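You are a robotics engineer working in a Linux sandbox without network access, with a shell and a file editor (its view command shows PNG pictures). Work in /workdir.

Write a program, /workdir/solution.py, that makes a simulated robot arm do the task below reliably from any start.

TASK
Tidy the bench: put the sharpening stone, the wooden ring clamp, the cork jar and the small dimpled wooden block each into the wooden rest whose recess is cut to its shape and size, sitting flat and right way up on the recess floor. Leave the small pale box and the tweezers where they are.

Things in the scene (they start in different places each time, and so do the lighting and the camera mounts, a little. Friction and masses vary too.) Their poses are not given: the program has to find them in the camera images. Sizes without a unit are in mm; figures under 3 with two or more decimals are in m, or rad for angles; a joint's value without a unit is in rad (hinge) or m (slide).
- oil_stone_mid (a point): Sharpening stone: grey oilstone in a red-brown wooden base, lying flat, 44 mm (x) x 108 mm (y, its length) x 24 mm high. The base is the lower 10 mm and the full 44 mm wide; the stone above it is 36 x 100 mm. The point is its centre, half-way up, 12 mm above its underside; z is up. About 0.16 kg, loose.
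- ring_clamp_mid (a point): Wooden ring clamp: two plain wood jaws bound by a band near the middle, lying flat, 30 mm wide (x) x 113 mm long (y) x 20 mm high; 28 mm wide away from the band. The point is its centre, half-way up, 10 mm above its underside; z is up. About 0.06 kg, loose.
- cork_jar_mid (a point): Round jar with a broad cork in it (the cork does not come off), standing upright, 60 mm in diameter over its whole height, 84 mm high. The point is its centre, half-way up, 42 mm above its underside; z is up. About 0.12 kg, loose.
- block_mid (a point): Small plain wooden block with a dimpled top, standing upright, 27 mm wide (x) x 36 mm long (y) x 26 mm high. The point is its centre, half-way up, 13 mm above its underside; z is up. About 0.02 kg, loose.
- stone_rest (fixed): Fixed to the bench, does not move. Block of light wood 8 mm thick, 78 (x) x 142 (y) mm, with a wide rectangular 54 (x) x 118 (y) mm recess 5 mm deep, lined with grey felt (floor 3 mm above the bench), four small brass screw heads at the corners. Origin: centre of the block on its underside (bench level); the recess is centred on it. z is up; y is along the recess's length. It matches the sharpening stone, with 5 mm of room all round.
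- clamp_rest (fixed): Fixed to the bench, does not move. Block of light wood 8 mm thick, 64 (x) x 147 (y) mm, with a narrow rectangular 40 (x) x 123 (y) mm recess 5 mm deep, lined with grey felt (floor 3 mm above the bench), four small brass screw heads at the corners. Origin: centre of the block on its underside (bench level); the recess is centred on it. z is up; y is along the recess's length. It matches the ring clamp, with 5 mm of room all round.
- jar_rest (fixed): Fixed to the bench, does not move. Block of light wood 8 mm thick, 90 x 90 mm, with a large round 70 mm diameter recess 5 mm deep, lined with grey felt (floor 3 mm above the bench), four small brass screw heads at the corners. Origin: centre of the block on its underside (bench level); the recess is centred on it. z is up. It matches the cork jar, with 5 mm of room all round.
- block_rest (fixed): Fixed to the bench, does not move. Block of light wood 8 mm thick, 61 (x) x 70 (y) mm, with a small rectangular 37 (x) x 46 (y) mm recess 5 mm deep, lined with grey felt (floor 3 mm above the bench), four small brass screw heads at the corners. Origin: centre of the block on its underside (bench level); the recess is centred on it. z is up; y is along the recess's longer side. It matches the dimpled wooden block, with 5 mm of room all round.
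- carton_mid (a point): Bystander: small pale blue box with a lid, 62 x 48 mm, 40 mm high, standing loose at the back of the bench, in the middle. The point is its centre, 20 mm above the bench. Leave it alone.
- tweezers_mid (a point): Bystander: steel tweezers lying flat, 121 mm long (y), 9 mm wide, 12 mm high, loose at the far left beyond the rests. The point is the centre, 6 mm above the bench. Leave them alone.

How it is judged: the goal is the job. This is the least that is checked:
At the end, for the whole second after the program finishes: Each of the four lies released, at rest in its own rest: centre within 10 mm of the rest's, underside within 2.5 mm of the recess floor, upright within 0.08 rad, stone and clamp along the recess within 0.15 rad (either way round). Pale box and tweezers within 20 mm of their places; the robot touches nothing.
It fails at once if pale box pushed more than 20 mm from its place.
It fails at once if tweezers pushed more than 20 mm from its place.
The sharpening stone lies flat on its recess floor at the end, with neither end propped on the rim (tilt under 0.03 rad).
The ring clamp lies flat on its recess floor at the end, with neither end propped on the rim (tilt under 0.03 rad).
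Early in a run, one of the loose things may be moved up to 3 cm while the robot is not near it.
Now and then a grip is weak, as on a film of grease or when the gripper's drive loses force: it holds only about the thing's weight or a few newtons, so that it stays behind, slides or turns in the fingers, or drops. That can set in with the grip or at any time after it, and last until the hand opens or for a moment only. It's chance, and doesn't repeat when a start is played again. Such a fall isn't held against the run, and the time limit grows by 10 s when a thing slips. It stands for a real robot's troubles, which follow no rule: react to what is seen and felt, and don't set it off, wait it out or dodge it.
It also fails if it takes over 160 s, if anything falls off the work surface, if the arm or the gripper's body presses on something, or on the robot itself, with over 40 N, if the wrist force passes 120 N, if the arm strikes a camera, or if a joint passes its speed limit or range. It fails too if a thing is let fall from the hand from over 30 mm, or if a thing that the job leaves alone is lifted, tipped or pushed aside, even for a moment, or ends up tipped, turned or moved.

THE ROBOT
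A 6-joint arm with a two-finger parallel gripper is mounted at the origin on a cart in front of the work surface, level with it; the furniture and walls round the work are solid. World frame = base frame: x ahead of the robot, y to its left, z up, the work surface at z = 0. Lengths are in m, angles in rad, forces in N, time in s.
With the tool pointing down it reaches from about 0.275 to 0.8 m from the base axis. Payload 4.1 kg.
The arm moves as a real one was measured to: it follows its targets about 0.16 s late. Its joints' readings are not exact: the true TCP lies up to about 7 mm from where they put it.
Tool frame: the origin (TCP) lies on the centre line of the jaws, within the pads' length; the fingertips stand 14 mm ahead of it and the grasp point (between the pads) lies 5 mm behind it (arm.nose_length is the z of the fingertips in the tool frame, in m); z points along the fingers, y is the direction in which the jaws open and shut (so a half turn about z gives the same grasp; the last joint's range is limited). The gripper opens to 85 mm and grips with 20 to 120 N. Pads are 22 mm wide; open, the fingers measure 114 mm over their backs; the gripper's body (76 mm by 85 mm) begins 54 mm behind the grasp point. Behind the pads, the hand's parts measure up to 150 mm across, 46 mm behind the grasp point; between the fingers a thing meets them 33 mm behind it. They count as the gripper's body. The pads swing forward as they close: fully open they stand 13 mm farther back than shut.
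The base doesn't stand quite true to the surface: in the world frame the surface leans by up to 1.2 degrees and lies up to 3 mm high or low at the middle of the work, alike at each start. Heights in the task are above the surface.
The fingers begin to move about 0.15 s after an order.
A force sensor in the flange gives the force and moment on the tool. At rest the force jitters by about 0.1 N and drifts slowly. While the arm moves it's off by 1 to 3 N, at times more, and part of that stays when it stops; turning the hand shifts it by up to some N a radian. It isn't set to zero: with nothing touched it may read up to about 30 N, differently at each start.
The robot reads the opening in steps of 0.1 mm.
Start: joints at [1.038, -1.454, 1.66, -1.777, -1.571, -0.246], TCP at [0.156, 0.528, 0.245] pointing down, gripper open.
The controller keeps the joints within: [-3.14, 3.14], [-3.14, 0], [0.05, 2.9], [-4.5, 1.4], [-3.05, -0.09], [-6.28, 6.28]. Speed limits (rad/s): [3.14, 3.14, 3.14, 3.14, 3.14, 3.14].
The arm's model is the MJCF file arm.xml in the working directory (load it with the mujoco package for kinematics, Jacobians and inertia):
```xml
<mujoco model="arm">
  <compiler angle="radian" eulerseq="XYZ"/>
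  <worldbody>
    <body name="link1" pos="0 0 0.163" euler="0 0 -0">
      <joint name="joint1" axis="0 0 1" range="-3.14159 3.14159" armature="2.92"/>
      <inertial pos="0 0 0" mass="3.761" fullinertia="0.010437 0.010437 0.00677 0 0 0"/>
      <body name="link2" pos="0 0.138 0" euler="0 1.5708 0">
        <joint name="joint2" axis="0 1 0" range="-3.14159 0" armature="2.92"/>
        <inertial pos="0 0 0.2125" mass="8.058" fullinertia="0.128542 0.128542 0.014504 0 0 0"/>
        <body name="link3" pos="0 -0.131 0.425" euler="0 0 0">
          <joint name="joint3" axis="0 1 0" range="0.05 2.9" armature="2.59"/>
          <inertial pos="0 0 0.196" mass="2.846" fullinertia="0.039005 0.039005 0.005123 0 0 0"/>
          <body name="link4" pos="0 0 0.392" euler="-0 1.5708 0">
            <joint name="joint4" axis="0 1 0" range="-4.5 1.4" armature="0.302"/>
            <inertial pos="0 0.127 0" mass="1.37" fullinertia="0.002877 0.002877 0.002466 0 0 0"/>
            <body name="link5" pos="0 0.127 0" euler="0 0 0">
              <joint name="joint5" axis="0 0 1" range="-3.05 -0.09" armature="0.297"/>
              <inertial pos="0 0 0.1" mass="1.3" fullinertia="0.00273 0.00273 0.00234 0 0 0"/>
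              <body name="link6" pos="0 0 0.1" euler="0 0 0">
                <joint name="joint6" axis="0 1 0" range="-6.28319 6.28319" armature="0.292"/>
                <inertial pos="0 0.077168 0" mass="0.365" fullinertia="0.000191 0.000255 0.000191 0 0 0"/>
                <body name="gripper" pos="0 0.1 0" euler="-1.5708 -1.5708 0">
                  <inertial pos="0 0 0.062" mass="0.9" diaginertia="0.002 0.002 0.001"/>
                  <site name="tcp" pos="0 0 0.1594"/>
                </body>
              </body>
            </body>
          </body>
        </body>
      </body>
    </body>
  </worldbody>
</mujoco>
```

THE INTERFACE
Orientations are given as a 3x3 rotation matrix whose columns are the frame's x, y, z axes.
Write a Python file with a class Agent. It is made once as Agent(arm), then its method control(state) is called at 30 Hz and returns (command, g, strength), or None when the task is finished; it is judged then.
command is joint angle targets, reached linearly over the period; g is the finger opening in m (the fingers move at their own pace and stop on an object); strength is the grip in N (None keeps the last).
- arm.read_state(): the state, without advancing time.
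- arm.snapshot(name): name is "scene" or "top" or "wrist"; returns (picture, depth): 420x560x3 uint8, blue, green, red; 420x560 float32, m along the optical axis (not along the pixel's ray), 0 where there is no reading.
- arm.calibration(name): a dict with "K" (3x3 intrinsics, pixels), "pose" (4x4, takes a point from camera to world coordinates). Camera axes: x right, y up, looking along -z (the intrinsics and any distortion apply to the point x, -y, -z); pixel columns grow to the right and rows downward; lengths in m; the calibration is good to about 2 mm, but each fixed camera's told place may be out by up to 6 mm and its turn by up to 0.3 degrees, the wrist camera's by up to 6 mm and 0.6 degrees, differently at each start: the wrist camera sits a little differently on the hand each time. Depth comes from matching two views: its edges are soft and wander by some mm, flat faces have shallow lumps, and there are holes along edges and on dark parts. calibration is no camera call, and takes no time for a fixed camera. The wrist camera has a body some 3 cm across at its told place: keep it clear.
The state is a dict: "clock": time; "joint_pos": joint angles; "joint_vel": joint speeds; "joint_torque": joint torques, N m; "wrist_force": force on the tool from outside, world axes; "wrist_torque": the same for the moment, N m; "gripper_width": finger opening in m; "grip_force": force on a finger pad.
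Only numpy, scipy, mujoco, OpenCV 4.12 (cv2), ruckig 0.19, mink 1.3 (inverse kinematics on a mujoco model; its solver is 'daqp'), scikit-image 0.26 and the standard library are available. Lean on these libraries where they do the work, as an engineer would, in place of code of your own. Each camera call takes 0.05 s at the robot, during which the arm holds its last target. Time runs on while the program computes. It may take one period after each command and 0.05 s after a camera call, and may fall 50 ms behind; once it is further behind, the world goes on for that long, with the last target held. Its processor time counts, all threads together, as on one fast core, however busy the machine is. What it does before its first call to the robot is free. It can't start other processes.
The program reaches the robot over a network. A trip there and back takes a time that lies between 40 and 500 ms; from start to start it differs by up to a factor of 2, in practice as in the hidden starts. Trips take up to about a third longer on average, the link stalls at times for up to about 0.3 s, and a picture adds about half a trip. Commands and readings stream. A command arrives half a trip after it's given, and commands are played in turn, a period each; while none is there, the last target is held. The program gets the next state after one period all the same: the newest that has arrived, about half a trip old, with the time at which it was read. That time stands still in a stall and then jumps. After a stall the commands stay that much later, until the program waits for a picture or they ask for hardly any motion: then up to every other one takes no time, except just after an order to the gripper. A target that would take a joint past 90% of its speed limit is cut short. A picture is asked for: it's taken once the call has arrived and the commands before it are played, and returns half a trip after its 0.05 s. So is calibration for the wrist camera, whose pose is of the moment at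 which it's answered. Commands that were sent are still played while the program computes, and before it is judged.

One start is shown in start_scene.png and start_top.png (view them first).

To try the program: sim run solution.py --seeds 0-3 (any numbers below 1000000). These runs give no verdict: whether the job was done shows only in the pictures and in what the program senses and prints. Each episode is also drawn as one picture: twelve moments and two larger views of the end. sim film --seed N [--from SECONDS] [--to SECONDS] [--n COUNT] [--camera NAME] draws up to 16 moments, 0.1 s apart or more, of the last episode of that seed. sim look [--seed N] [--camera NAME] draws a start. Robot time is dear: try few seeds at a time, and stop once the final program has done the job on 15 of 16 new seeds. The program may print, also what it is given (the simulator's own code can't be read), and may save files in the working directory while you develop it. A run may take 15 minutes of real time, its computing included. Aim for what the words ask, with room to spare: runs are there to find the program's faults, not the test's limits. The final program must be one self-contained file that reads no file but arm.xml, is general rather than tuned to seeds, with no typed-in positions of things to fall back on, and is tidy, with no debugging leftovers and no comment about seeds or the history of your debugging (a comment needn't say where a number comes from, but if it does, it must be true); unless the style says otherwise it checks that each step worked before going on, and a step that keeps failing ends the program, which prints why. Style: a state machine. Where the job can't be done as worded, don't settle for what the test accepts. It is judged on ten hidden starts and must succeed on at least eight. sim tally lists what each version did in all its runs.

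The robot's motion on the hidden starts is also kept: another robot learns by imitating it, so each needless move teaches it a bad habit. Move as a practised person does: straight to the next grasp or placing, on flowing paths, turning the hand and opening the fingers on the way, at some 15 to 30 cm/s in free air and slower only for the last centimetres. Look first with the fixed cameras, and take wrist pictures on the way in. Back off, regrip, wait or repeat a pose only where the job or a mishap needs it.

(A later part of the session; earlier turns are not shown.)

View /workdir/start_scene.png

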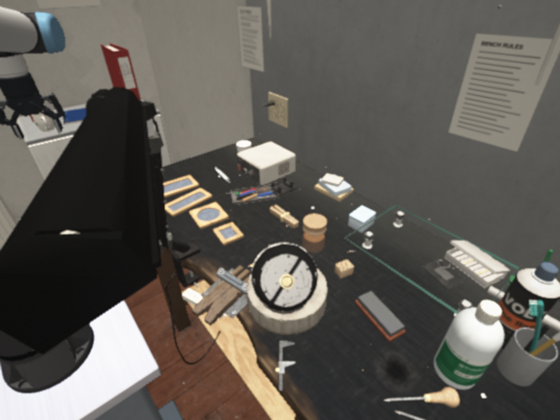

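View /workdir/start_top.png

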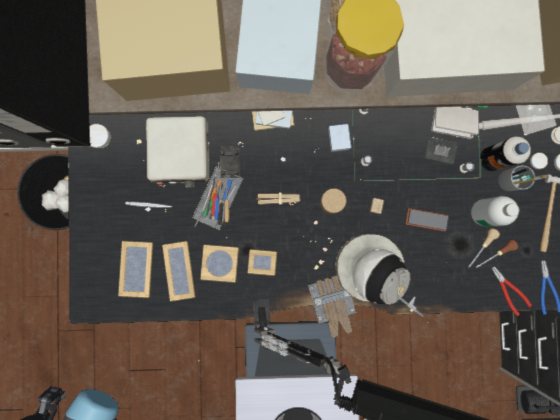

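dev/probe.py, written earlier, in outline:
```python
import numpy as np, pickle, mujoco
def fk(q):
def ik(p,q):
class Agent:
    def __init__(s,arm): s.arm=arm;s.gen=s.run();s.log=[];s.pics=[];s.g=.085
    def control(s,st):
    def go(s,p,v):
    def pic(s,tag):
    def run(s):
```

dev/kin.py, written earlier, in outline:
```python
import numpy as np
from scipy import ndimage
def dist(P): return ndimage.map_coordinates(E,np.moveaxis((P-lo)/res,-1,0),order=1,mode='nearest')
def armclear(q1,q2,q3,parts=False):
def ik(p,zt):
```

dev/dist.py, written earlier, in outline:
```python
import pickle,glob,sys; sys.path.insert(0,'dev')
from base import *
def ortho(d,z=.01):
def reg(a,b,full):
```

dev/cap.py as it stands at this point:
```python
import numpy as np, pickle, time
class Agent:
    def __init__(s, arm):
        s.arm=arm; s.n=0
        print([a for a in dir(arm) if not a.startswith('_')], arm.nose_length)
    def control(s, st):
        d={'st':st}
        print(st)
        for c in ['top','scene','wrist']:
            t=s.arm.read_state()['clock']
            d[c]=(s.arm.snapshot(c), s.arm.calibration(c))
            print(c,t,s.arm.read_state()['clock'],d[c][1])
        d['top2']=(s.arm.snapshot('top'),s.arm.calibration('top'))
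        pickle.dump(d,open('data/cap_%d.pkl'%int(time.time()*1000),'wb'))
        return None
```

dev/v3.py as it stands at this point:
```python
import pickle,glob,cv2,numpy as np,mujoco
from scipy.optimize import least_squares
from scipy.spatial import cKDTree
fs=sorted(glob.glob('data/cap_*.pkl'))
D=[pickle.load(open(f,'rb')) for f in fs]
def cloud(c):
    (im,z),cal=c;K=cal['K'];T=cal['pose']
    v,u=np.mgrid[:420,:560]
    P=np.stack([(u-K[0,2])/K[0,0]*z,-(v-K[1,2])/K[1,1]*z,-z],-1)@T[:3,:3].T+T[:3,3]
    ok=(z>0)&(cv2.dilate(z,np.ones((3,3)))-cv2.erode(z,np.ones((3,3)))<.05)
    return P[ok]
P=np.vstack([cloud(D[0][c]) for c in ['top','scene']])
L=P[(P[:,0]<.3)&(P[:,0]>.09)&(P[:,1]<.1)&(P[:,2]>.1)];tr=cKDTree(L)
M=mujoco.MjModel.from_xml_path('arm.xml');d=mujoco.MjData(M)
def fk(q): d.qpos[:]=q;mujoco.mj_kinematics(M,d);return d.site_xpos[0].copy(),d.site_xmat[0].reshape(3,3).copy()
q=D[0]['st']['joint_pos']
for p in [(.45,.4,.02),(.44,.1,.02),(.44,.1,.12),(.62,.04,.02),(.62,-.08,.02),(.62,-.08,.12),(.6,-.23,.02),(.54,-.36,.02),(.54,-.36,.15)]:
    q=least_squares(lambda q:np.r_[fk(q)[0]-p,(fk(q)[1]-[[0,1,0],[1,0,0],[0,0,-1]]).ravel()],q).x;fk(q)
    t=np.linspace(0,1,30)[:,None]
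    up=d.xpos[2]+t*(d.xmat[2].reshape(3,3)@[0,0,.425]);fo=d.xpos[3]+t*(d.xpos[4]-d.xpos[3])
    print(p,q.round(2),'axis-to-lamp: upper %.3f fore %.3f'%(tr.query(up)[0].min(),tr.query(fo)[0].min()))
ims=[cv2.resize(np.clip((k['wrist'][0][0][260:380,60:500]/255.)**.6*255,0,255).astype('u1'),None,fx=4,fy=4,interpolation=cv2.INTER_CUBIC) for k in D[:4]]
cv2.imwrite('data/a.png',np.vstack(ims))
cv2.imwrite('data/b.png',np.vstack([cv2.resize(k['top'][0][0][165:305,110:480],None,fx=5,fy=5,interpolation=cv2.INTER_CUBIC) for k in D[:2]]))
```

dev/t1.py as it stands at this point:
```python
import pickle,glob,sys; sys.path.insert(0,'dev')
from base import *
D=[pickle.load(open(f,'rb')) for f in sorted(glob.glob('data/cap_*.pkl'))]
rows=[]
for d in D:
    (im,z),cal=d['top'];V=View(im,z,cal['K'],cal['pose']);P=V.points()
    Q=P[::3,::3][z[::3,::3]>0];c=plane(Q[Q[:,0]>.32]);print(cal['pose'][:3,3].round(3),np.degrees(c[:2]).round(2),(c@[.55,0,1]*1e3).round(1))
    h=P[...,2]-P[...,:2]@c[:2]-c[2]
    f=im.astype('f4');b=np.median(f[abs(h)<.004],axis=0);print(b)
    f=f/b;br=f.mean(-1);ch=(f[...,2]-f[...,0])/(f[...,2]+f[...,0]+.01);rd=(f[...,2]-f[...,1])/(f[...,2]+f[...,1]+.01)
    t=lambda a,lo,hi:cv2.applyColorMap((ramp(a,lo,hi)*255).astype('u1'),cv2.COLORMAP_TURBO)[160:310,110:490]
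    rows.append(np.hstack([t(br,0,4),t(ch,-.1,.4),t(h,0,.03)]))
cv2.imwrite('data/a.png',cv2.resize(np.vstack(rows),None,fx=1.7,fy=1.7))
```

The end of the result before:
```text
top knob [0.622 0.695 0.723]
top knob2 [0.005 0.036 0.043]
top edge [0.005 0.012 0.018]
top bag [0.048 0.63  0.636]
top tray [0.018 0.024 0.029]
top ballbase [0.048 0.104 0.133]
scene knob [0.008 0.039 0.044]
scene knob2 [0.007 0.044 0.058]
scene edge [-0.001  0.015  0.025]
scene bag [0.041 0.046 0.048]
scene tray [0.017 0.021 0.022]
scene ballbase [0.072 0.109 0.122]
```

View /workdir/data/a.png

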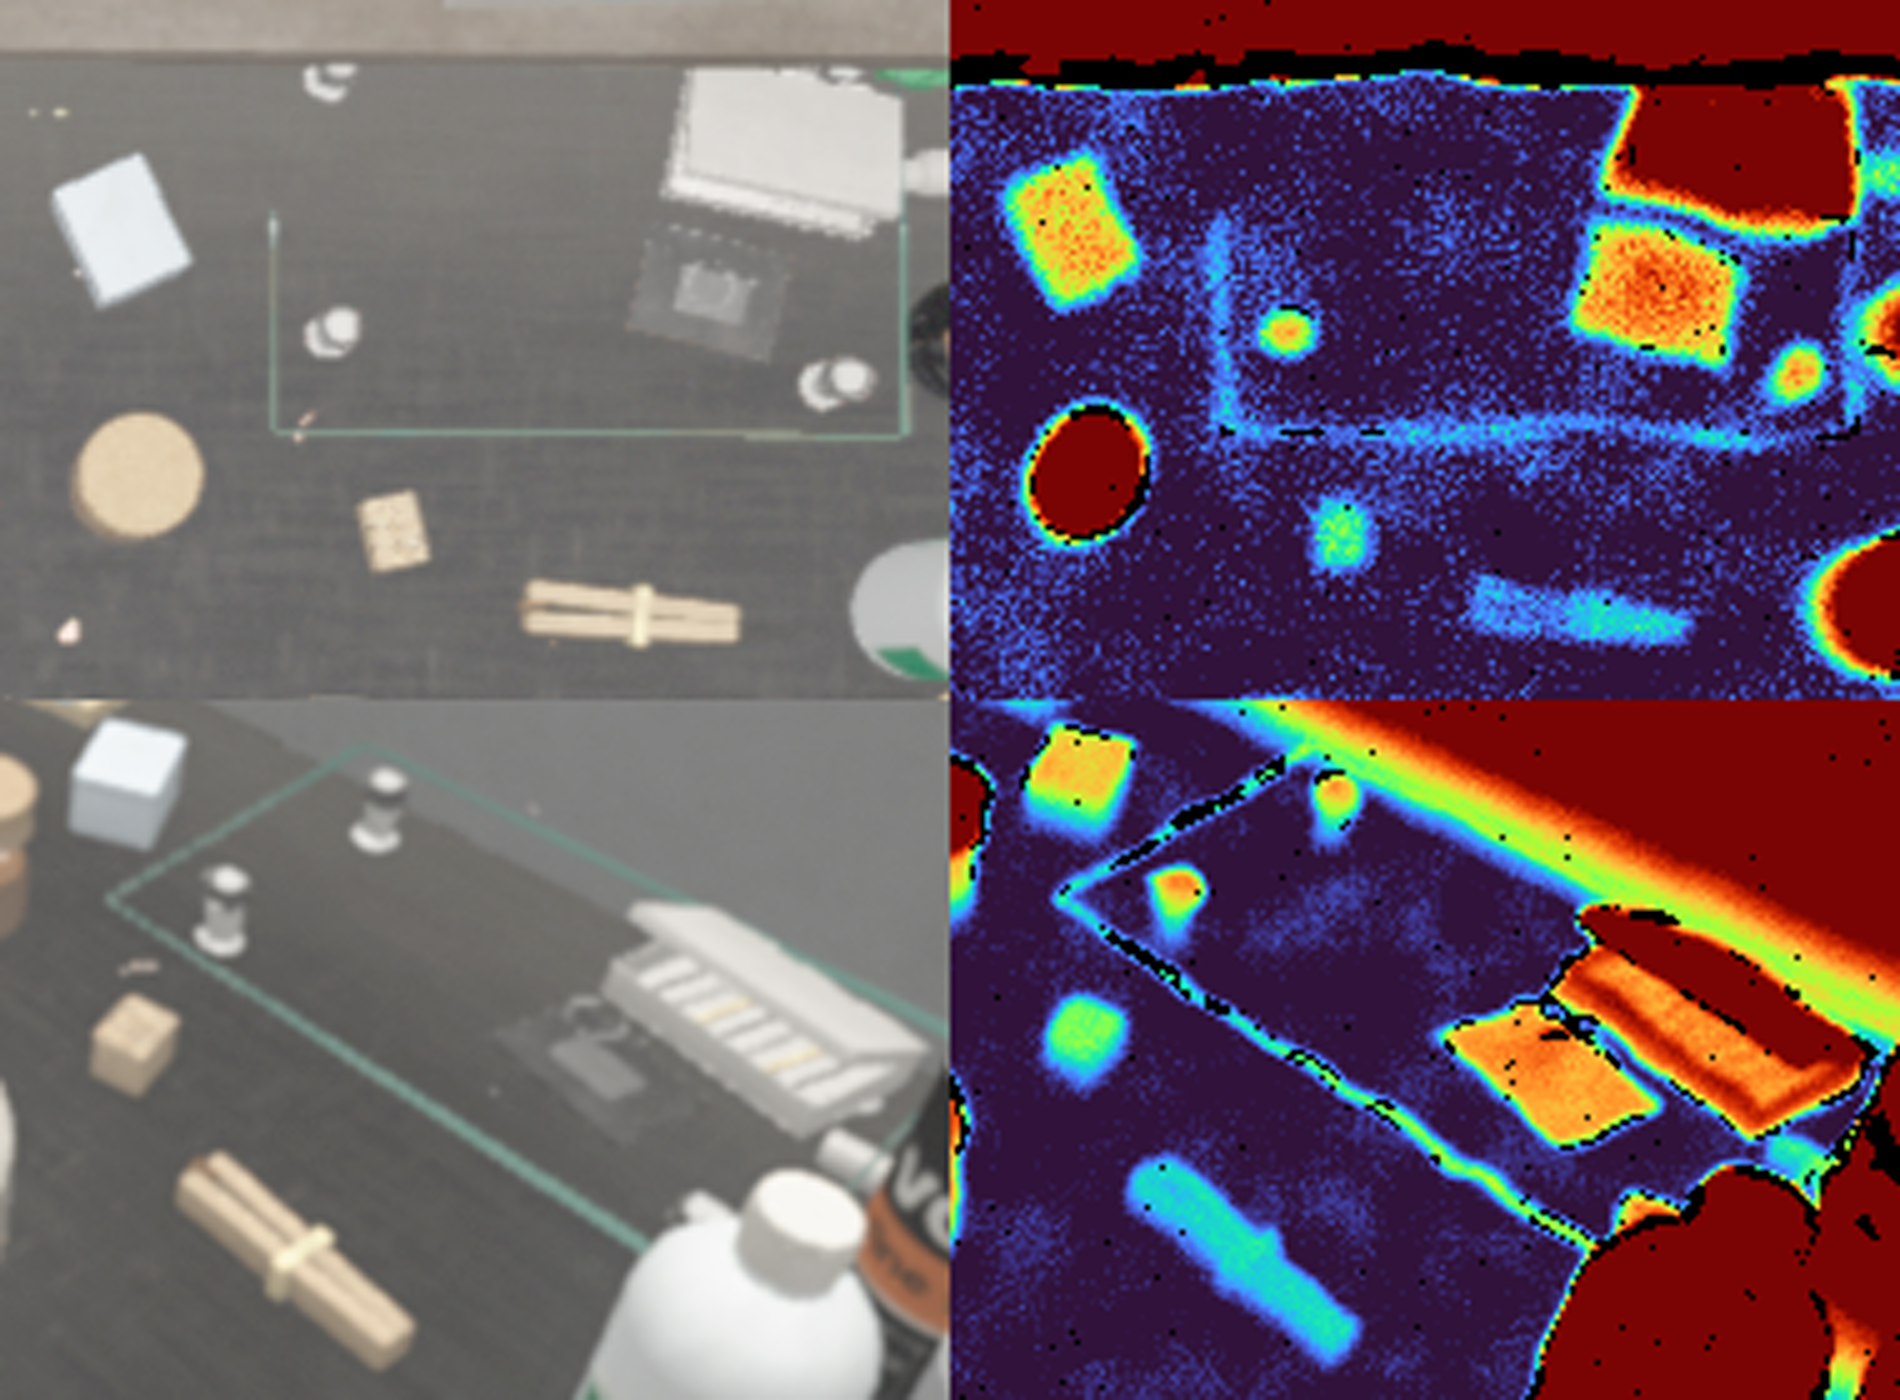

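```bash
cd /workdir; python - <<'E'
s=open('/workdir/dev/probe4.py').read()
i=s.index("        yield from jgo([.5,-1.0")
s=s[:i].replace("import numpy as np","from scipy.optimize import least_squares\nimport numpy as np")+'''        def post(p,q1,q2,x0):
            def r(x):
                T=fk(np.r_[q1,q2,x]);return np.r_[T[:3,3]-p,T[2,1]*.1]
            return np.r_[q1,q2,least_squares(r,x0).x]
        def info(q):
            T=fk(q);cam=(T@[.0682,.0042,-.128,1])[:3];l=d.xmat[4].reshape(3,3)[:,1];v=cam-d.xpos[4]
            return T[:3,3].round(4),'az %.1f el %.1f'%(np.degrees(np.arctan2(-T[1,2],-T[0,2])),np.degrees(np.arcsin(-T[2,2]))),'cam %.4f along %.3f'%(np.linalg.norm(v-(v@l)*l),v@l)
        def snap(tag):
            for _ in range(10): yield 1
            s.pics.append((tag,{c:(s.arm.snapshot(c),s.arm.calibration(c)) for c in ('top','scene','wrist')},s.arm.read_state()))
            pickle.dump(s.pics,open('data/probe5.pkl','wb'))
        s.g=.05
        yield from jgo([.5,-1.0,1.1,-.8,-1.57,3.14],2.)
        yield from jgo(Q(-.05,-.6),.6)
        x=np.array([1.1,-1.,-2.5,4.])
        for p,q1 in [((.575,-.285),-.36),((.6,-.25),-.40)]:
            q=post([*p,.1],q1,-.6,x);x=q[2:];print(q.round(2),info(q))
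            yield from jgo(q,.5)
            q=post([*p,.06],q1,-.6,x);yield from jgo(q,.3)
            yield from snap('far')
            qs=[post([*p,z],q1,-.6,x) for z in np.linspace(.06,.02,5)]
            f0=s.st['wrist_force'].copy();m0=s.st['wrist_torque'].copy()
            for t in np.linspace(0,4,400):
                s.q=np.array([np.interp(t,range(5),k) for k in np.array(qs).T]);yield 1
                if np.linalg.norm(s.st['wrist_force']-f0)>3 or abs(ext()[1])>2.5: break
            print('touch',t,info(s.st['joint_pos']),(s.st['wrist_force']-f0).round(1),(s.st['wrist_torque']-m0).round(2),ext().round(1),s.st['joint_pos'].round(4).tolist())
            yield from jgo(post([*p,.1],q1,-.6,x),.5)
        qs=[post([.545,y,.1],-.42,-.6,x) for y in np.linspace(-.32,-.36,5)]
        yield from jgo(qs[0],.4)
        for i,t in enumerate(np.linspace(0,4,400)):
            s.q=np.array([np.interp(t,range(5),k) for k in np.array(qs).T]);yield 1
            if i%15==0: print(s.st['clock'],info(s.st['joint_pos']))
'''
open('/workdir/dev/probe5.py','w').write(s)
import sys;sys.path.insert(0,'dev')
from probe import *
from scipy.optimize import least_squares
from kin import dist
def post(p,q1,q2,x0):
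    def r(x):
        T=fk(np.r_[q1,q2,x]);return np.r_[T[:3,3]-p,T[2,1]*.1]
    return np.r_[q1,q2,least_squares(r,x0).x]
x=np.array([1.1,-1.,-2.5,4.])
path=[[-.05,-.6,.9,-.5,-1.57,3.14]]+[post(p,q1,-.6,x) for p,q1 in [((.575,-.285,.1),-.36),((.575,-.285,.06),-.36),((.575,-.285,.1),-.36),((.6,-.25,.1),-.4),((.545,-.32,.1),-.42),((.545,-.36,.1),-.42)]]
for a,b in zip(path,path[1:]):
    m=[]
    for q in np.linspace(a,b,30):
        T=fk(q);P=np.array([*d.xpos[4:],T[:3,3],(T@[0,0,-.07,1])[:3],(T@[.068,0,-.128,1])[:3]]);m.append([dist(P).min(),P[:,2].min()])
    print(np.round(b,2),np.min(m,0).round(3),T[:3,0].round(2),P.round(2).tolist())
E
```

```text
[-0.36 -0.6   0.93 -0.92 -2.44 -0.47] [0.039 0.082] [ 0.3   0.2  -0.93] [[0.68, -0.25, 0.28], [0.72, -0.13, 0.28], [0.77, -0.15, 0.19], [0.7, -0.2, 0.16], [0.58, -0.29, 0.1], [0.63, -0.25, 0.13], [0.69, -0.2, 0.08]]
[-0.36 -0.6   1.02 -1.09 -2.44 -0.54] [0.012 0.049] [ 0.32  0.23 -0.92] [[0.67, -0.24, 0.24], [0.71, -0.12, 0.24], [0.77, -0.15, 0.16], [0.69, -0.2, 0.12], [0.58, -0.29, 0.06], [0.63, -0.25, 0.09], [0.69, -0.2, 0.05]]
[-0.36 -0.6   0.93 -0.92 -2.44 -0.47] [0.012 0.049] [ 0.3   0.2  -0.93] [[0.68, -0.25, 0.28], [0.72, -0.13, 0.28], [0.77, -0.15, 0.19], [0.7, -0.2, 0.16], [0.58, -0.29, 0.1], [0.63, -0.25, 0.13], [0.69, -0.2, 0.08]]
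[-0.4  -0.6   0.79 -0.98 -2.1  -3.61] [0.04  0.083] [-0.59 -0.18  0.79] [[0.68, -0.28, 0.33], [0.73, -0.16, 0.33], [0.8, -0.19, 0.26], [0.72, -0.21, 0.2], [0.6, -0.25, 0.1], [0.65, -0.23, 0.14], [0.66, -0.23, 0.23]]
[-0.42 -0.6   0.96 -0.87 -2.48 -0.42] [0.05  0.074] [ 0.26  0.16 -0.95] [[0.66, -0.29, 0.27], [0.71, -0.17, 0.27], [0.76, -0.19, 0.18], [0.67, -0.24, 0.15], [0.55, -0.32, 0.1], [0.6, -0.29, 0.12], [0.67, -0.25, 0.07]]
[-0.42 -0.6   1.06 -0.82 -2.76 -0.33] [0.028 0.049] [ 0.09  0.09 -0.99] [[0.64, -0.28, 0.23], [0.69, -0.16, 0.23], [0.73, -0.18, 0.13], [0.66, -0.25, 0.12], [0.54, -0.36, 0.1], [0.59, -0.31, 0.11], [0.64, -0.26, 0.05]]
```

```bash
cd /workdir; sed -i 's/x=np.array(\[1.1,-1.,-2.5,4.\])/x=np.array([1.,-1.,-2.45,2.65])/; s/return np.r_\[q1,q2,least_squares(r,x0).x\]/q=np.r_[q1,q2,least_squares(r,x0).x];assert fk(q)[2,0]>.5 and 2<q[5]<3.5;return q/' dev/probe5.py; sim run dev/probe5.py --seeds 0
```

```text
seed 0: ran (53.78 s)
  peaks (forces smoothed over 0.04 s; joint_speed as a share of its limit): {'wrist_N': 13.71, 'joint_speed': 0.62}
  printed:
    [-0.36 -0.6   0.93 -0.92 -2.44  2.67] (array([ 0.575, -0.285,  0.1  ]), 'az 34.3 el 21.1', 'cam 0.0740 along 0.009')
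    touch 3.6290726817042605 (array([ 0.5751, -0.2851,  0.0254]), 'az 37.6 el 26.0', 'cam 0.0710 along 0.003') [-1.6  1.4  2.8] [-0.3   0.37 -0.12] [-0.3  1.4  0.6] [-0.36, -0.6001, 1.1075, -1.2549, -2.4404, 2.5256]
    [-0.4  -0.6   0.79 -0.98 -2.1   2.67] (array([ 0.6 , -0.25,  0.1 ]), 'az 16.8 el 38.0', 'cam 0.1065 along 0.037')
    touch 2.406015037593985 (array([ 0.6   , -0.25  ,  0.0379]), 'az 18.8 el 40.9', 'cam 0.1055 along 0.034') [ 0.6 -0.5  2.9] [-0.06  0.41 -0.  ] [-0.5  0.9  0.4] [-0.4, -0.6001, 0.9384, -1.198, -2.0985, 2.6127]
    38.8583 (array([ 0.5497, -0.3114,  0.0998]), 'az 29.6 el 20.1', 'cam 0.0768 along 0.012')
    39.3333 (array([ 0.545 , -0.3201,  0.1   ]), 'az 31.6 el 17.8', 'cam 0.0720 along 0.009')
    39.8583 (array([ 0.5449, -0.3217,  0.1   ]), 'az 32.1 el 17.4', 'cam 0.0710 along 0.008')
    40.3583 (array([ 0.5449, -0.3232,  0.1   ]), 'az 32.5 el 17.1', 'cam 0.0701 along 0.008')
    40.85 (array([ 0.5449, -0.3247,  0.1   ]), 'az 32.9 el 16.8', 'cam 0.0692 along 0.007')
    41.3583 (array([ 0.5449, -0.3262,  0.1   ]), 'az 33.4 el 16.5', 'cam 0.0683 along 0.007')
    41.8583 (array([ 0.5449, -0.3277,  0.1   ]), 'az 33.8 el 16.2', 'cam 0.0674 along 0.006')
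    42.3583 (array([ 0.545 , -0.3292,  0.1   ]), 'az 34.3 el 15.8', 'cam 0.0665 along 0.006')
    42.825 (array([ 0.545 , -0.3306,  0.1   ]), 'az 34.7 el 15.5', 'cam 0.0657 along 0.005')
    43.3417 (array([ 0.5449, -0.3322,  0.1   ]), 'az 35.2 el 15.2', 'cam 0.0647 along 0.005')
    43.8583 (array([ 0.5449, -0.3338,  0.1   ]), 'az 35.7 el 14.8', 'cam 0.0638 along 0.004')
    44.325 (array([ 0.5449, -0.3351,  0.1   ]), 'az 36.1 el 14.5', 'cam 0.0629 along 0.004')
    44.8583 (array([ 0.5449, -0.3367,  0.1   ]), 'az 36.6 el 14.1', 'cam 0.0619 along 0.004')
    45.35 (array([ 0.5449, -0.3382,  0.1   ]), 'az 37.0 el 13.8', 'cam 0.0610 along 0.003')
    45.8583 (array([ 0.545 , -0.3397,  0.1   ]), 'az 37.5 el 13.4', 'cam 0.0601 along 0.003')
    46.3333 (array([ 0.5449, -0.3411,  0.1   ]), 'az 38.0 el 13.0', 'cam 0.0592 along 0.002')
    46.85 (array([ 0.5449, -0.3427,  0.1001]), 'az 38.5 el 12.6', 'cam 0.0582 along 0.002')
    47.3583 (array([ 0.5448, -0.3442,  0.1001]), 'az 39.0 el 12.2', 'cam 0.0572 along 0.002')
    47.85 (array([ 0.5448, -0.3457,  0.1001]), 'az 39.6 el 11.8', 'cam 0.0563 along 0.001')
    48.3583 (array([ 0.5449, -0.3472,  0.1001]), 'az 40.1 el 11.3', 'cam 0.0553 along 0.001')
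    48.8583 (array([ 0.5449, -0.3487,  0.1   ]), 'az 40.6 el 10.9', 'cam 0.0544 along 0.000')
    49.3583 (array([ 0.545 , -0.3502,  0.1   ]), 'az 41.2 el 10.5', 'cam 0.0534 along 0.000')
    49.85 (array([ 0.5449, -0.3517,  0.1001]), 'az 41.7 el 10.0', 'cam 0.0524 along -0.000')
    50.3583 (array([ 0.5448, -0.3533,  0.1002]), 'az 42.4 el 9.5', 'cam 0.0514 along -0.000')
    50.7333 (array([ 0.5447, -0.3544,  0.1002]), 'az 42.8 el 9.2', 'cam 0.0507 along -0.001')
    51.35 (array([ 0.5447, -0.3563,  0.1002]), 'az 43.6 el 8.6', 'cam 0.0495 along -0.001')
    51.8417 (array([ 0.5448, -0.3577,  0.1001]), 'az 44.2 el 8.1', 'cam 0.0486 along -0.001')
seed 0 drawn, picture: /workdir/pics/film_13_0.png
1 run
```

```bash
cd /workdir; python - <<'E'
import pickle,cv2,numpy as np
P=pickle.load(open('data/probe5.pkl','rb'));print(len(P))
rows=[]
for p in P:
    d=p[1];g=lambda im:(255*(im/255)**.7).astype('u1')
    rows.append(np.hstack([cv2.resize(g(d['top'][0][0][110:260,270:470]),(640,480),interpolation=2),cv2.resize(g(d['scene'][0][0][160:325,270:490]),(640,480),interpolation=2),cv2.resize(d['wrist'][0][0],(640,480))]))
cv2.imwrite('data/a.png',np.vstack(rows))
E
sim film --seed 0 --from 17 --to 23 --n 12 --camera wrist
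```

View /workdir/data/a.png

```text
2
picture: /workdir/pics/part_5_0.png
```

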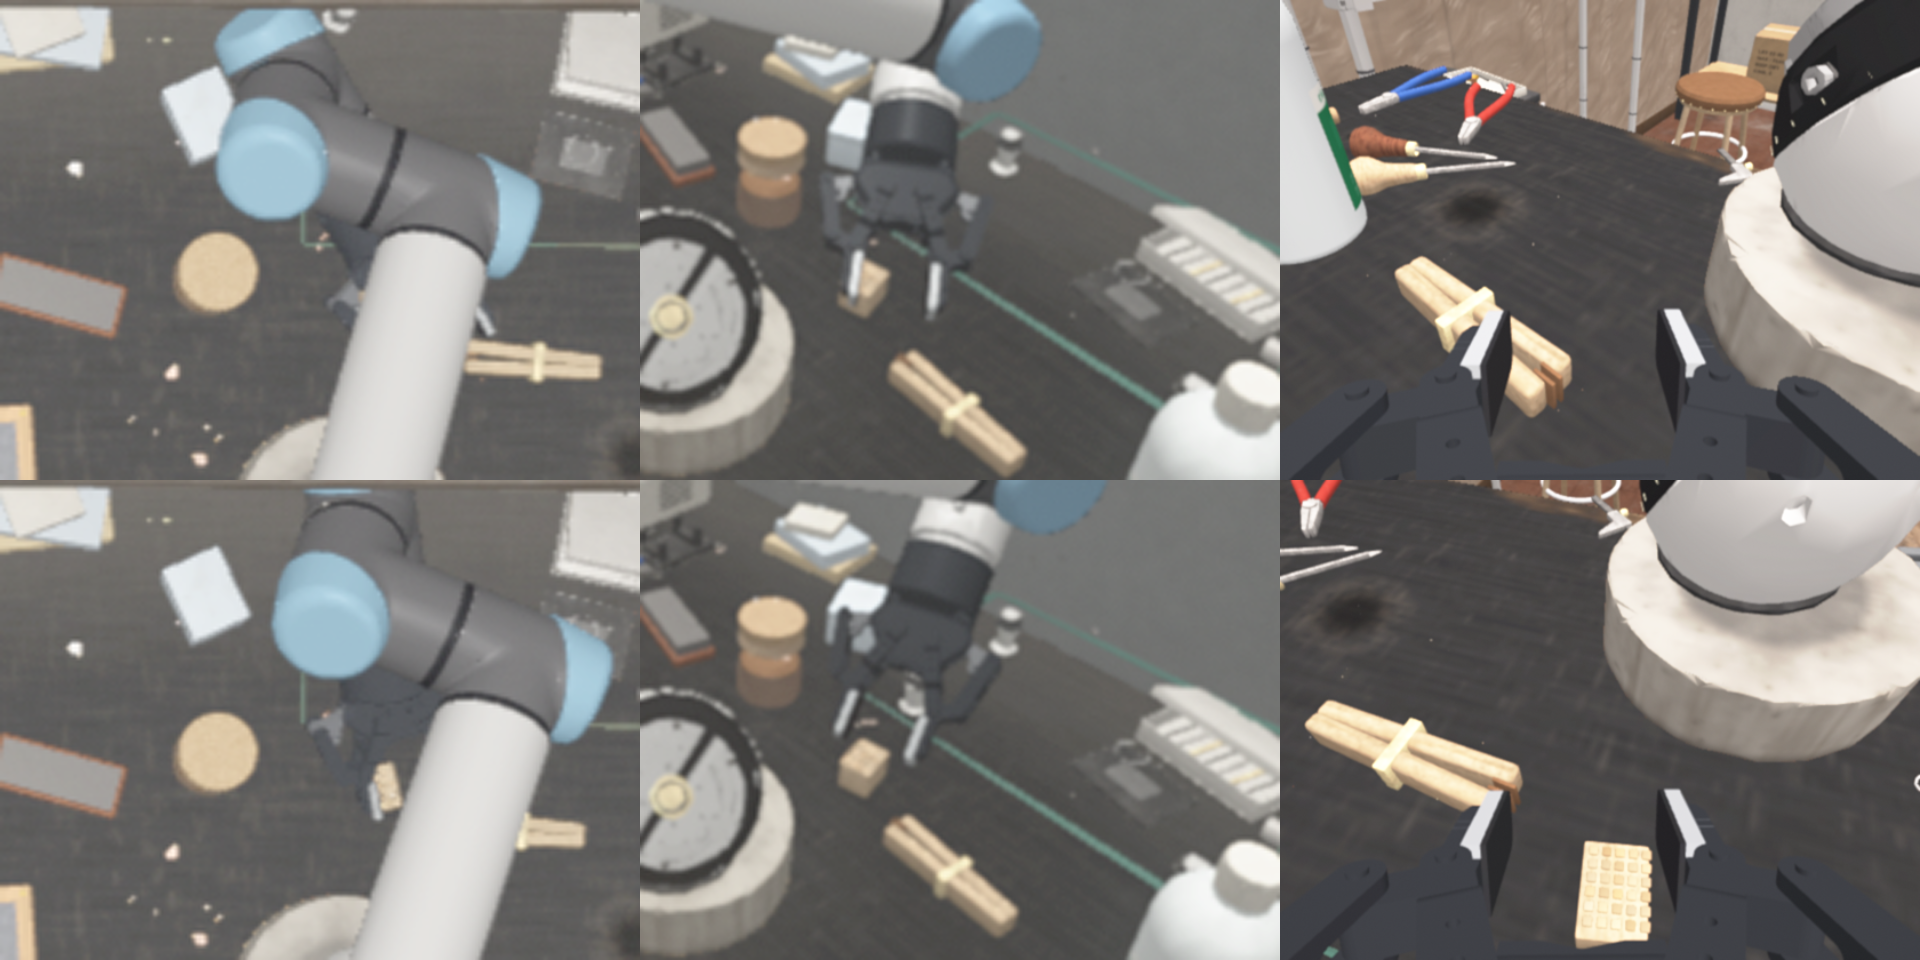

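```bash
cd /workdir; cat > solution.py <<'E'
"""Tidy the bench: put the stone, the clamp, the jar and the block into their rests.

A work lamp stands between the arm and the right half of the bench, so the hand cannot point
straight down there. Each grasp therefore leans as far as the lamp demands, and each path is bent
until the whole arm is clear. A thing that can only be reached by its end is first fetched nearer
and then gripped again.

The top camera finds the things, the rests and the clutter. The wrist camera measures a thing just
before it is gripped, the thing and its rest just before it is lowered, and both again once it is
let go. Agent, at the end of the file, is the state machine.

Lengths are in m and angles in rad. A frame is a 4x4 matrix in the base frame; that of a thing or
a rest has its origin in the middle of the underside, x along the length and z up.
"""
from dataclasses import dataclass
from enum import Enum, auto

import cv2
import mujoco
import numpy as np
import ruckig
from scipy import ndimage
from scipy.interpolate import BSpline
from scipy.optimize import least_squares
from scipy.spatial.transform import Rotation

cv2.setNumThreads(1)

PERIOD = 1 / 30
UP = np.array([0.0, 0.0, 1.0])

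FULL_OPENING = 0.085
PAD_HALF_WIDTH = 0.011
PAD_HEEL = -0.0378          # tool z of the pads' rear ends, fully open
GRIP_FORCE = 45.0
CONTACT_FORCE = 15.0
TRAVEL_SPEED = 0.28
CARRY_SPEED = 0.24
JOINT_SPEEDS = np.array([0.9, 0.9, 1.1, 1.5, 1.5, 2.0])

REST_HEIGHT = 0.008
RECESS_FLOOR = 0.003
RECESS_ROOM = 0.005
MAX_TRIES = 6

# The cell's fixtures. The depth pictures miss the glass and place the lamp too roughly for the
# gap the arm must use, so these were surveyed beforehand.
LAMP_RODS = (((0.280, 0.075, 0.050), (0.272, -0.058, 0.385), 0.018),
             ((0.274, -0.066, 0.385), (0.273, -0.075, 0.440), 0.019),
             ((0.273, -0.070, 0.440), (0.220, -0.070, 0.460), 0.014),
             ((0.222, -0.110, 0.460), (0.122, -0.440, 0.490), 0.030))
# Lines in the plane of joints 1 and 2, each with the free side on its left.
UPPER_ARM_LIMIT = ((-0.378, -0.500), (-0.4427, -0.6174))
ELBOW_LIMITS = (((-0.432, -0.6243), (-0.364, -0.6372)),
                ((-0.270, -0.655), (-0.195, -0.760)),
                ((-0.195, -0.760), (-0.195, -1.000)))
LAMP_LEVER = 0.3            # m of travel at the lamp per rad of joint 1 or 2
GLASS_RISER = (0.780, -0.320, 0.0, 0.125, 0.165, 0.044)     # x, y, yaw, half sizes, height
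BACK_WALL_X = 0.895


class Failure(Exception):
    """The job cannot go on; the message says why."""


@dataclass(frozen=True)
class Shape:
    """A thing and its rest. Sizes are (length, width)."""
    name: str
    size: tuple
    height: float
    face: tuple             # the top face, which is also the part that is gripped
    face_height: float
    rest_size: tuple
    pad_heights: tuple      # range for the pads' lowest corner, above the underside
    wooden: bool = True
    round: bool = False

    @property
    def long(self):
        return self.size[0] > FULL_OPENING

    @property
    def recess(self):
        return tuple(side + 2 * RECESS_ROOM for side in self.size)


SHAPES = (
    Shape("sharpening stone", (0.108, 0.044), 0.024, (0.100, 0.036), 0.024, (0.142, 0.078),
          (0.0115, 0.017), wooden=False),
    Shape("ring clamp", (0.113, 0.030), 0.020, (0.113, 0.028), 0.018, (0.147, 0.064),
          (0.008, 0.013)),
    Shape("cork jar", (0.060, 0.060), 0.084, (0.060, 0.060), 0.084, (0.090, 0.090),
          (0.030, 0.054), round=True),
    Shape("dimpled block", (0.036, 0.027), 0.026, (0.036, 0.027), 0.026, (0.070, 0.061),
          (0.009, 0.017)),
)


@dataclass(eq=False)
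class Item:
    """What is known of one thing. Places are (x, y, yaw)."""
    shape: Shape
    place: np.ndarray
    rest: np.ndarray
    seated: bool = False
    tries: int = 0


# ---------------------------------------------------------------------------- geometry

def frame(position=(0.0, 0.0, 0.0), yaw=0.0, pitch=0.0):
    """The frame, or stack of frames, at a position, turned about z and then about its y."""
    position = np.asarray(position, float)
    shape = np.broadcast_shapes(position.shape[:-1], np.shape(yaw), np.shape(pitch))
    result = np.zeros(shape + (4, 4))
    cy, sy, cp, sp = np.cos(yaw), np.sin(yaw), np.cos(pitch), np.sin(pitch)
    for row, entries in enumerate(((cy * cp, -sy, cy * sp), (sy * cp, cy, sy * sp), (-sp, 0, cp))):
        for column, entry in enumerate(entries):
            result[..., row, column] = entry
    result[..., :3, 3] = position
    result[..., 3, 3] = 1.0
    return result


def vectors(x, y, z):
    return np.stack(np.broadcast_arrays(x, y, z), -1)


def apply(pose, points):
    """Points (..., n, 3) carried by a frame or a stack of frames."""
    return points @ np.swapaxes(pose[..., :3, :3], -1, -2) + pose[..., None, :3, 3]


def place_of(pose):
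    return np.array([pose[0, 3], pose[1, 3], np.arctan2(pose[1, 0], pose[0, 0])])


def tilt_between(first, second):
    return np.arccos(np.clip(first[:3, 2] @ second[:3, 2], -1.0, 1.0))


def wrap(angle):
    return (angle + np.pi) % (2 * np.pi) - np.pi


def ramp(value, zero, one):
    return np.clip((value - zero) / (one - zero), 0.0, 1.0)


def smoothstep(value, zero, one):
    share = ramp(value, zero, one)
    return share * share * (3 - 2 * share)


def outline(size, is_round, step):
    """Points round a centred rectangle or circle, and their outward normals."""
    if is_round:
        angles = np.linspace(0, 2 * np.pi, round(np.pi * size[0] / step), endpoint=False)
        normals = vectors(np.cos(angles), np.sin(angles), 0.0)
        return normals * size[0] / 2, normals
    points, normals = [], []
    for normal, (across, along) in (((1, 0), size), ((0, 1), size[::-1])):
        run = np.linspace(-1, 1, max(round(along / step), 2)) * (along / 2 - 0.003)
        side = vectors(normal[0] * across / 2 + normal[1] * run,
                       normal[1] * across / 2 + normal[0] * run, 0.0)
        points += [side, -side]
        normals += [np.tile((*normal, 0.0), (len(run), 1)) * sign for sign in (1, -1)]
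    return np.vstack(points), np.vstack(normals)


def outside(x, y, size, is_round=False):
    """How far points lie outside a centred rectangle or circle; negative within it."""
    if is_round:
        return np.hypot(x, y) - size[0] / 2
    return np.maximum(abs(x) - size[0] / 2, abs(y) - size[1] / 2)


def to_segment(points, start, end):
    span = end - start
    along = ((points - start) * span).sum(-1) / (span * span).sum(-1)
    return np.linalg.norm(points - start - np.clip(along, 0, 1)[..., None] * span, axis=-1)


def fit_plane(points, tolerances):
    """Coefficients (a, b, c) of z = ax + by + c, with ever fewer outliers; None if too few."""
    terms = np.c_[points[:, :2], np.ones(len(points))]
    plane = np.array([0.0, 0.0, np.median(points[:, 2]) if len(points) else 0.0])
    for tolerance in tolerances:
        near = abs(terms @ plane - points[:, 2]) < tolerance
        if near.sum() < 30:
            return None
        plane = np.linalg.lstsq(terms[near], points[near, 2], rcond=None)[0]
    return plane


def on_plane(plane, place=(0.0, 0.0, 0.0)):
    """The frame that stands on a plane at (x, y, yaw)."""
    pose = frame((*place[:2], plane @ (*place[:2], 1.0)), place[2])
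    normal = np.array([-plane[0], -plane[1], 1.0])
    normal /= np.linalg.norm(normal)
    side = np.cross(normal, pose[:3, 0])
    side /= np.linalg.norm(side)
    pose[:3, :3] = np.c_[np.cross(side, normal), side, normal]
    return pose


# ---------------------------------------------------------------------------- seeing

class View:
    """One colour and depth picture, with the bench plane fitted to it."""

    def __init__(self, picture, depth, intrinsics, pose, bench, noise):
        self.picture, self.depth = picture.astype(np.float32), depth
        self.intrinsics, self.pose, self.noise = intrinsics, pose, noise
        self.points = cv2.transform(self.unproject(depth, intrinsics), pose[:3])
        self.known = depth > 0

        points, colours = (image[::5, ::5][self.known[::5, ::5]]
                           for image in (self.points, self.picture))
        points[:, 2] -= points[:, :2] @ bench[:2] + bench[2]
        near = (abs(points[:, 2]) < 0.025) & (
            np.linalg.norm(points[:, :2] - pose[:2, 3], axis=1) < 0.15 + 0.5 * pose[2, 3])
        if near.sum() < 100:
            raise Failure("the bench is not in the picture")
        shade = colours.sum(1)
        near &= shade < 1.5 * np.percentile(shade[near], 25)
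        plane = fit_plane(points[near], noise * np.array([3.0, 2.0, 1.5, 1.5]) + (0.004, 0, 0, 0))
        if plane is None:
            raise Failure("the bench is not in the picture")
        self.bench = bench + plane

        blue, green, red = cv2.split(self.picture / np.median(colours[near], axis=0))
        brightness = (blue + green + red) / 3
        warmth = (red - blue) / (red + blue + 0.01)
        self.wood = ramp(warmth, 0.04, 0.10) * ramp(brightness, 1.3, 1.8)
        self.grey = ramp(warmth, 0.16, 0.10) * ramp(brightness, 1.2, 1.5)

    @staticmethod
    def unproject(depth, intrinsics):
        rows, columns = (axis.astype(np.float32) for axis in np.ogrid[:len(depth), :len(depth.T)])
        (fx, _, cx), (_, fy, cy) = intrinsics[:2].tolist()
        return cv2.merge([(columns - cx) / fx * depth, (cy - rows) / fy * depth, -depth])

    def within(self, pose):
        """The points in a frame's own coordinates."""
        return cv2.transform(self.points, np.linalg.inv(pose)[:3])

    def hide_hand(self, tool, opening):
        x, y, z = cv2.split(self.within(tool))
        fingers = (abs(y) > opening / 2 - 0.001) & (z < fingertip(opening) + 0.002)
        hand = (fingers & (abs(x) < 0.015)) | ((z < -0.045) & (x > -0.015) & (x < 0.024))
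        self.known &= cv2.dilate((hand & self.known).astype(np.uint8), np.ones((5, 5))) == 0

    def sample(self, image, points):
        """An image's values at a grid of points (rows, columns, 3), and the points' depths."""
        local = cv2.transform(points.astype(np.float32), np.linalg.inv(self.pose)[:3])
        depth = np.maximum(-local[..., 2], 1e-3)
        (fx, _, cx), (_, fy, cy) = self.intrinsics[:2].tolist()
        return cv2.remap(image.astype(np.float32, copy=False), cx + fx * local[..., 0] / depth,
                         cy - fy * local[..., 1] / depth, cv2.INTER_LINEAR), depth

    def match(self, evidence, pose, template, reach, turn, cell):
        """Slide and turn a template in a frame's xy plane. Returns (best frame, score).

        evidence runs from -1/2 (not the thing) over 0 (unknown) to 1/2; template(x, y) gives the
        masks of the cells that should, and should not, be the thing. A perfect fit scores 1.
        """
        margin = round(0.085 / cell)
        xs, ys = (np.arange(-half, half + 1) * cell
                  for half in np.round(np.ones(2) * reach / cell).astype(int) + margin)
        ortho = self.sample(evidence, apply(pose, vectors(xs[:, None], ys, 0.0)))[0]
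        x, y = np.mgrid[-margin:margin + 1, -margin:margin + 1] * cell
        best, best_score = pose, -np.inf
        for yaw in np.linspace(-turn, turn, 1 + 2 * int(np.ceil(turn * 0.02 / cell))):
            cos, sin = np.cos(yaw), np.sin(yaw)
            thing, surround = template(cos * x + sin * y, cos * y - sin * x)
            kernel = (thing / thing.sum() - surround / surround.sum()).astype(np.float32)
            scores = cv2.matchTemplate(ortho, kernel, cv2.TM_CCORR)
            _, score, _, (column, row) = cv2.minMaxLoc(scores)
            if score > best_score:
                shift = (xs[row + margin], ys[column + margin], 0.0)
                best, best_score = pose @ frame(shift, yaw), score
        return best, best_score

    def snap(self, pose, edges):
        """Shift and turn a frame in its xy plane until its edges lie on those in the picture.

        Each edge is (points, outward normals, height of the wall below it, image that is brighter
        inside). Returns None if too little of them is seen.
        """
        for reach in (0.005, 0.003, 0.002):
            offsets = np.linspace(-reach, reach, 33)
            eye = np.linalg.solve(pose, self.pose[:, 3])[:3]
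            rows, errors = [], []
            for points, normals, wall, image in edges:
                probes = apply(pose, points[:, None] + normals[:, None] * [[-0.004], [0.004]])
                seen, expected = self.sample(self.depth, probes)
                known = self.sample(self.known, probes)[0] > 0.99
                hidden = (seen[:, 1] > 0.5 * expected[:, 1]) & (seen[:, 1] < expected[:, 1] - 0.008)
                visible = known[:, 0] & (abs(seen - expected)[:, 0] < 0.008) & ~hidden
                facing = ((eye - points) * normals).sum(1) > 0
                border = points - np.outer(facing * wall, UP)
                profiles = self.sample(
                    image, apply(pose, border[:, None] + normals[:, None] * offsets[:, None]))[0]
                drop = -ndimage.gaussian_filter1d(profiles, 0.0004 / (offsets[1] - offsets[0]),
                                                  axis=1, order=1, mode="nearest")
                steepest = drop.argmax(1)
                visible &= (np.ptp(profiles, axis=1) > 15) & (steepest > 0) & (steepest < 32)
                moment = np.cross(points, normals)[:, 2] / 0.05
                rows.append(np.c_[normals[:, :2], moment][visible])
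                errors.append(offsets[steepest][visible])
            rows, errors = np.vstack(rows), np.concatenate(errors)
            step = np.zeros(3)
            for spread in (0.003, 0.0015, 0.0007, 0.0007):
                weights = 1 / (1 + ((errors - rows @ step) / spread) ** 2)
                normal_matrix = rows.T * weights @ rows
                step = np.linalg.solve(normal_matrix + 0.1 * np.eye(3), rows.T * weights @ errors)
            pose = pose @ frame((*step[:2], 0.0), step[2] / 0.05)
        return pose if np.linalg.eigvalsh(normal_matrix[:2, :2])[0] > 2.5 else None

    def match_thing(self, shape, pose, reach, turn, cell, slack):
        """Roughly find a thing whose top is within slack of where it would be at a frame."""
        face = pose @ frame(UP * shape.face_height)
        above = self.within(face)[..., 2]
        likeness = self.wood if shape.wooden else self.grey
        level = ramp(abs(above), slack + 2 * self.noise, slack)
        evidence = (likeness * level - 0.5) * (self.known & (above < slack + 0.015))

        def template(x, y):
            distance = outside(x, y, shape.face, shape.round)
            return distance < 0, (distance > 0.001) & (distance < 0.010)

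        face, score = self.match(evidence, face, template, reach, 0 if shape.round else turn, cell)
        return face @ frame(-UP * shape.face_height), score

    def match_rest(self, shape, pose, reach, turn, cell):
        rim = pose @ frame(UP * REST_HEIGHT)
        above = self.within(rim)[..., 2]
        evidence = (self.wood * (above > -0.03) - 0.5) * (
            self.known & (above < 0.003 + 3 * self.noise))

        def template(x, y):
            outer = outside(x, y, shape.rest_size)
            inner = outside(x, y, shape.recess, shape.round)
            wood = (outer < 0) & (inner > 0)
            return wood, ~wood & (outer < 0.007) & (inner > -0.010)

        rim, score = self.match(evidence, rim, template, reach, turn, cell)
        return rim @ frame(-UP * REST_HEIGHT), score

    def level_thing(self, shape, pose, slack):
        """Raise and tilt a thing's frame to fit the depth of its top face."""
        face = pose @ frame(UP * shape.face_height)
        usable = self.known & ((self.wood if shape.wooden else self.grey) > 0.5)
        points = self.within(face)[::2, ::2][usable[::2, ::2]]
        inside = outside(points[:, 0], points[:, 1], shape.face, shape.round) < -0.003
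        plane = fit_plane(points[inside & (abs(points[:, 2]) < slack)],
                          (slack, slack / 2, 0.003, 0.0015, 0.001))
        return None if plane is None else face @ on_plane(plane) @ frame(-UP * shape.face_height)

    def locate_thing(self, shape, guess, reach, turn, slack):
        """A thing's frame, measured closely, or None."""
        pose, score = self.match_thing(shape, guess, reach, turn, 0.003, slack)
        pose = self.level_thing(shape, pose, slack) if score > 0.25 else None
        if pose is None:
            return None
        pose, score = self.match_thing(shape, pose, 0.012, 0.15, 0.0015, 0.003)
        pose = self.level_thing(shape, pose, 0.005) if score > 0.3 else None
        if pose is None:
            return None
        points, normals = outline(shape.face, shape.round, 0.002)
        wall = shape.face_height if shape.wooden and not shape.round else 0.0
        channel = self.picture[..., 2 if shape.wooden else 0].copy()
        return self.snap(pose, [(points + UP * shape.face_height, normals, wall, channel)])

    def locate_rest(self, shape, place):
        """A rest's frame, measured closely, or None."""
        pose, score = self.match_rest(shape, on_plane(self.bench, place), 0.024, 0.0, 0.002)
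        if score < 0.15:
            return None
        blue, _, red = cv2.split(self.picture)
        outer, outward = outline(shape.rest_size, False, 0.002)
        inner, inward = outline(shape.recess, shape.round, 0.002)
        top = UP * REST_HEIGHT
        return self.snap(pose, [(outer + top, outward, REST_HEIGHT, red),
                                (inner + top, -inward, REST_HEIGHT - RECESS_FLOOR, red - blue)])

    def spot(self, matcher, place=None, reach=None):
        """Where a thing or rest is, near a place or anywhere in reach: ((x, y, yaw), score)."""
        if place is None:
            place, reach = (0.55, 0.0, 0.0), np.array([0.25, 0.55])
        pose, _ = matcher(on_plane(self.bench, place), reach, np.pi / 2, 0.005)
        pose, score = matcher(pose, 0.008, 0.2, 0.002)
        return place_of(pose), score

    def spot_thing(self, shape, place=None, reach=None):
        return self.spot(lambda *search: self.match_thing(shape, *search, 0.008), place, reach)

    def spot_rest(self, shape):
        return self.spot(lambda *search: self.match_rest(shape, *search))


def camera_offset(depth, intrinsics, mount, opening):
    """How far the wrist camera sits from its told place, judged by where it sees the open pads."""
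    x, y, z = apply(mount, View.unproject(depth, intrinsics)[(depth > 0) & (depth < 0.17)]).T
    pads = (abs(abs(y) - 0.045) < 0.014) & (z > -0.028) & (z < -0.008)
    if pads.sum() < 500:
        raise Failure("the wrist camera does not see the pads")
    edge = np.median(x[pads & (x > np.percentile(x[pads], 98) - 0.0015)])
    faces = pads & (x < edge - 0.008) & (x > edge - 0.016)
    middle = (np.median(y[faces & (y > 0)]) + np.median(y[faces & (y < 0)])) / 2
    heels = ((abs(abs(y - middle) - opening / 2 - 0.002) < 0.0012) & (abs(x - edge + 0.005) < 0.003)
             & (abs(z - PAD_HEEL) < 0.009))
    return np.array([PAD_HALF_WIDTH - edge, -middle, PAD_HEEL - np.median(z[heels])])


# ---------------------------------------------------------------------------- the arm

def fingertip(opening):
    """Tool z of the fingertips, which swing back on their links as the hand opens."""
    link, inset = 0.05715, 0.0058
    return 0.014 + np.sqrt(link ** 2 - (opening / 2 - inset) ** 2) - np.sqrt(link ** 2 - inset ** 2)


def hand_spheres(opening):
    """Centres (..., n, 3) in the tool frame and radii of spheres that fill the gripper."""
    half, tip = np.asarray(opening) / 2, fingertip(np.asarray(opening))
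    knuckle = 0.040 + 0.5 * half
    quarter = ((0.007, half + 0.004, tip - 0.004, 0.004),
               (0.004, half + 0.007, tip - 0.022, 0.007),
               (0.003, half + 0.008, tip - 0.046, 0.011),
               (0.000, knuckle, 0.5 * tip - 0.058, 0.013),
               (0.009, 0.012 + 0.5 * half, 0.5 * tip - 0.064, 0.010),
               (0.008, 0.024, -0.088, 0.020))
    spheres = [(sx * x, sy * y, z, radius) for x, y, z, radius in quarter
               for sx in ((-1, 1) if x else (1,)) for sy in (-1, 1)]
    spheres += [(0.0, 0.0, z, 0.039) for z in (-0.110, -0.130, -0.155, -0.185)]
    return (np.stack([vectors(x + 0 * half, y, z) for x, y, z, _ in spheres], -2),
            np.array([sphere[3] for sphere in spheres]))


class Kinematics:
    """Forward and closed-form inverse kinematics of arm.xml for many poses at once."""

    def __init__(self):
        model = mujoco.MjModel.from_xml_path("arm.xml")
        self.limits = model.jnt_range.copy()
        self.axes = model.jnt_axis.argmax(1)
        self.links = frame(model.body_pos[1:])
        self.links[:, :3, :3] = Rotation.from_quat(model.body_quat[1:], scalar_first=True).as_matrix()
        self.links[6] = self.links[6] @ frame(model.site("tcp").pos)
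        offsets = model.body_pos[1:]
        self.shoulder, self.upper, self.fore, self.wrist = offsets[[0, 2, 3, 5], 2]
        self.sideways = offsets[:6, 1].sum()
        self.hand = offsets[6, 1] + model.site("tcp").pos[2]

    def frames(self, q):
        """The frames of the six links and the tool, as a list."""
        chain, pose = [], np.eye(4)
        for link, axis, angle in zip(self.links, self.axes, np.moveaxis(q, -1, 0)):
            pose = pose @ link @ (frame(yaw=angle) if axis == 2 else frame(pitch=angle))
            chain.append(pose)
        return chain + [pose @ self.links[6]]

    def tool(self, q):
        return self.frames(q)[-1]

    def solve(self, tool):
        """Joint angles with the elbow up; a pose out of reach gives a straight elbow."""
        axis = tool[..., :3, 2]
        centre = tool[..., :3, 3] - self.hand * axis
        radius = np.maximum(np.hypot(centre[..., 0], centre[..., 1]), self.sideways)
        q1 = np.arctan2(centre[..., 1], centre[..., 0]) - np.arcsin(self.sideways / radius)
        ahead, left = vectors(np.cos(q1), np.sin(q1), 0.0), vectors(-np.sin(q1), np.cos(q1), 0.0)
        q5 = -np.arccos(np.clip((axis * left).sum(-1), -1, 1))
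        pitch = np.arctan2(axis[..., 2], -(axis * ahead).sum(-1))
        link = -ahead * np.sin(pitch)[..., None] - UP * np.cos(pitch)[..., None]
        wrist = centre - self.wrist * link
        out, rise = (wrist * ahead).sum(-1), wrist[..., 2] - self.shoulder
        q3 = np.arccos(np.clip((out ** 2 + rise ** 2 - self.upper ** 2 - self.fore ** 2)
                               / (2 * self.upper * self.fore), -1, 1))
        q2 = -np.arctan2(rise, out) - np.arctan2(self.fore * np.sin(q3),
                                                 self.upper + self.fore * np.cos(q3))
        q4 = wrap(pitch - q2 - q3 + np.pi / 2) - np.pi / 2
        side = tool[..., :3, 0]
        q6 = np.arctan2((side * np.cross(axis, link)).sum(-1), (side * link).sum(-1))
        return np.stack([q1, q2, q3, q4, q5, q6], -1)


class World:
    """The obstacles, and the arm's clearance from them and from itself."""

    CELL = 0.006
    CORNER = np.array([0.29, -0.66, 0.0])
    CELLS = (104, 220, 44)
    LAMP_CELL = 0.008
    LAMP_CORNER = np.array([0.0, -0.6, 0.0])
    # Spheres on the forearm and the wrist: link index, centres, radius.
    ARM = ((2, vectors(0.0, 0.0, np.linspace(0.09, 0.39, 9)), 0.038),
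           (3, vectors(0.0, np.array([-0.02, 0.06, 0.127]), 0.0), 0.042),
           (4, np.array([(0, 0, -0.02), (0, 0, 0.05), (0, -0.02, 0.1), (0, 0.03, 0.1)]), 0.042))
    CAMERA_RADIUS = 0.016

    def __init__(self, kinematics):
        self.kinematics = kinematics
        self.bench = np.zeros(3)
        self.camera = None
        self.clutter = None
        self.items = []
        grid = np.moveaxis(np.indices((80, 130, 85)), 0, -1) * self.LAMP_CELL + self.LAMP_CORNER
        self.lamp = np.min([to_segment(grid, np.array(start), np.array(end)) - radius
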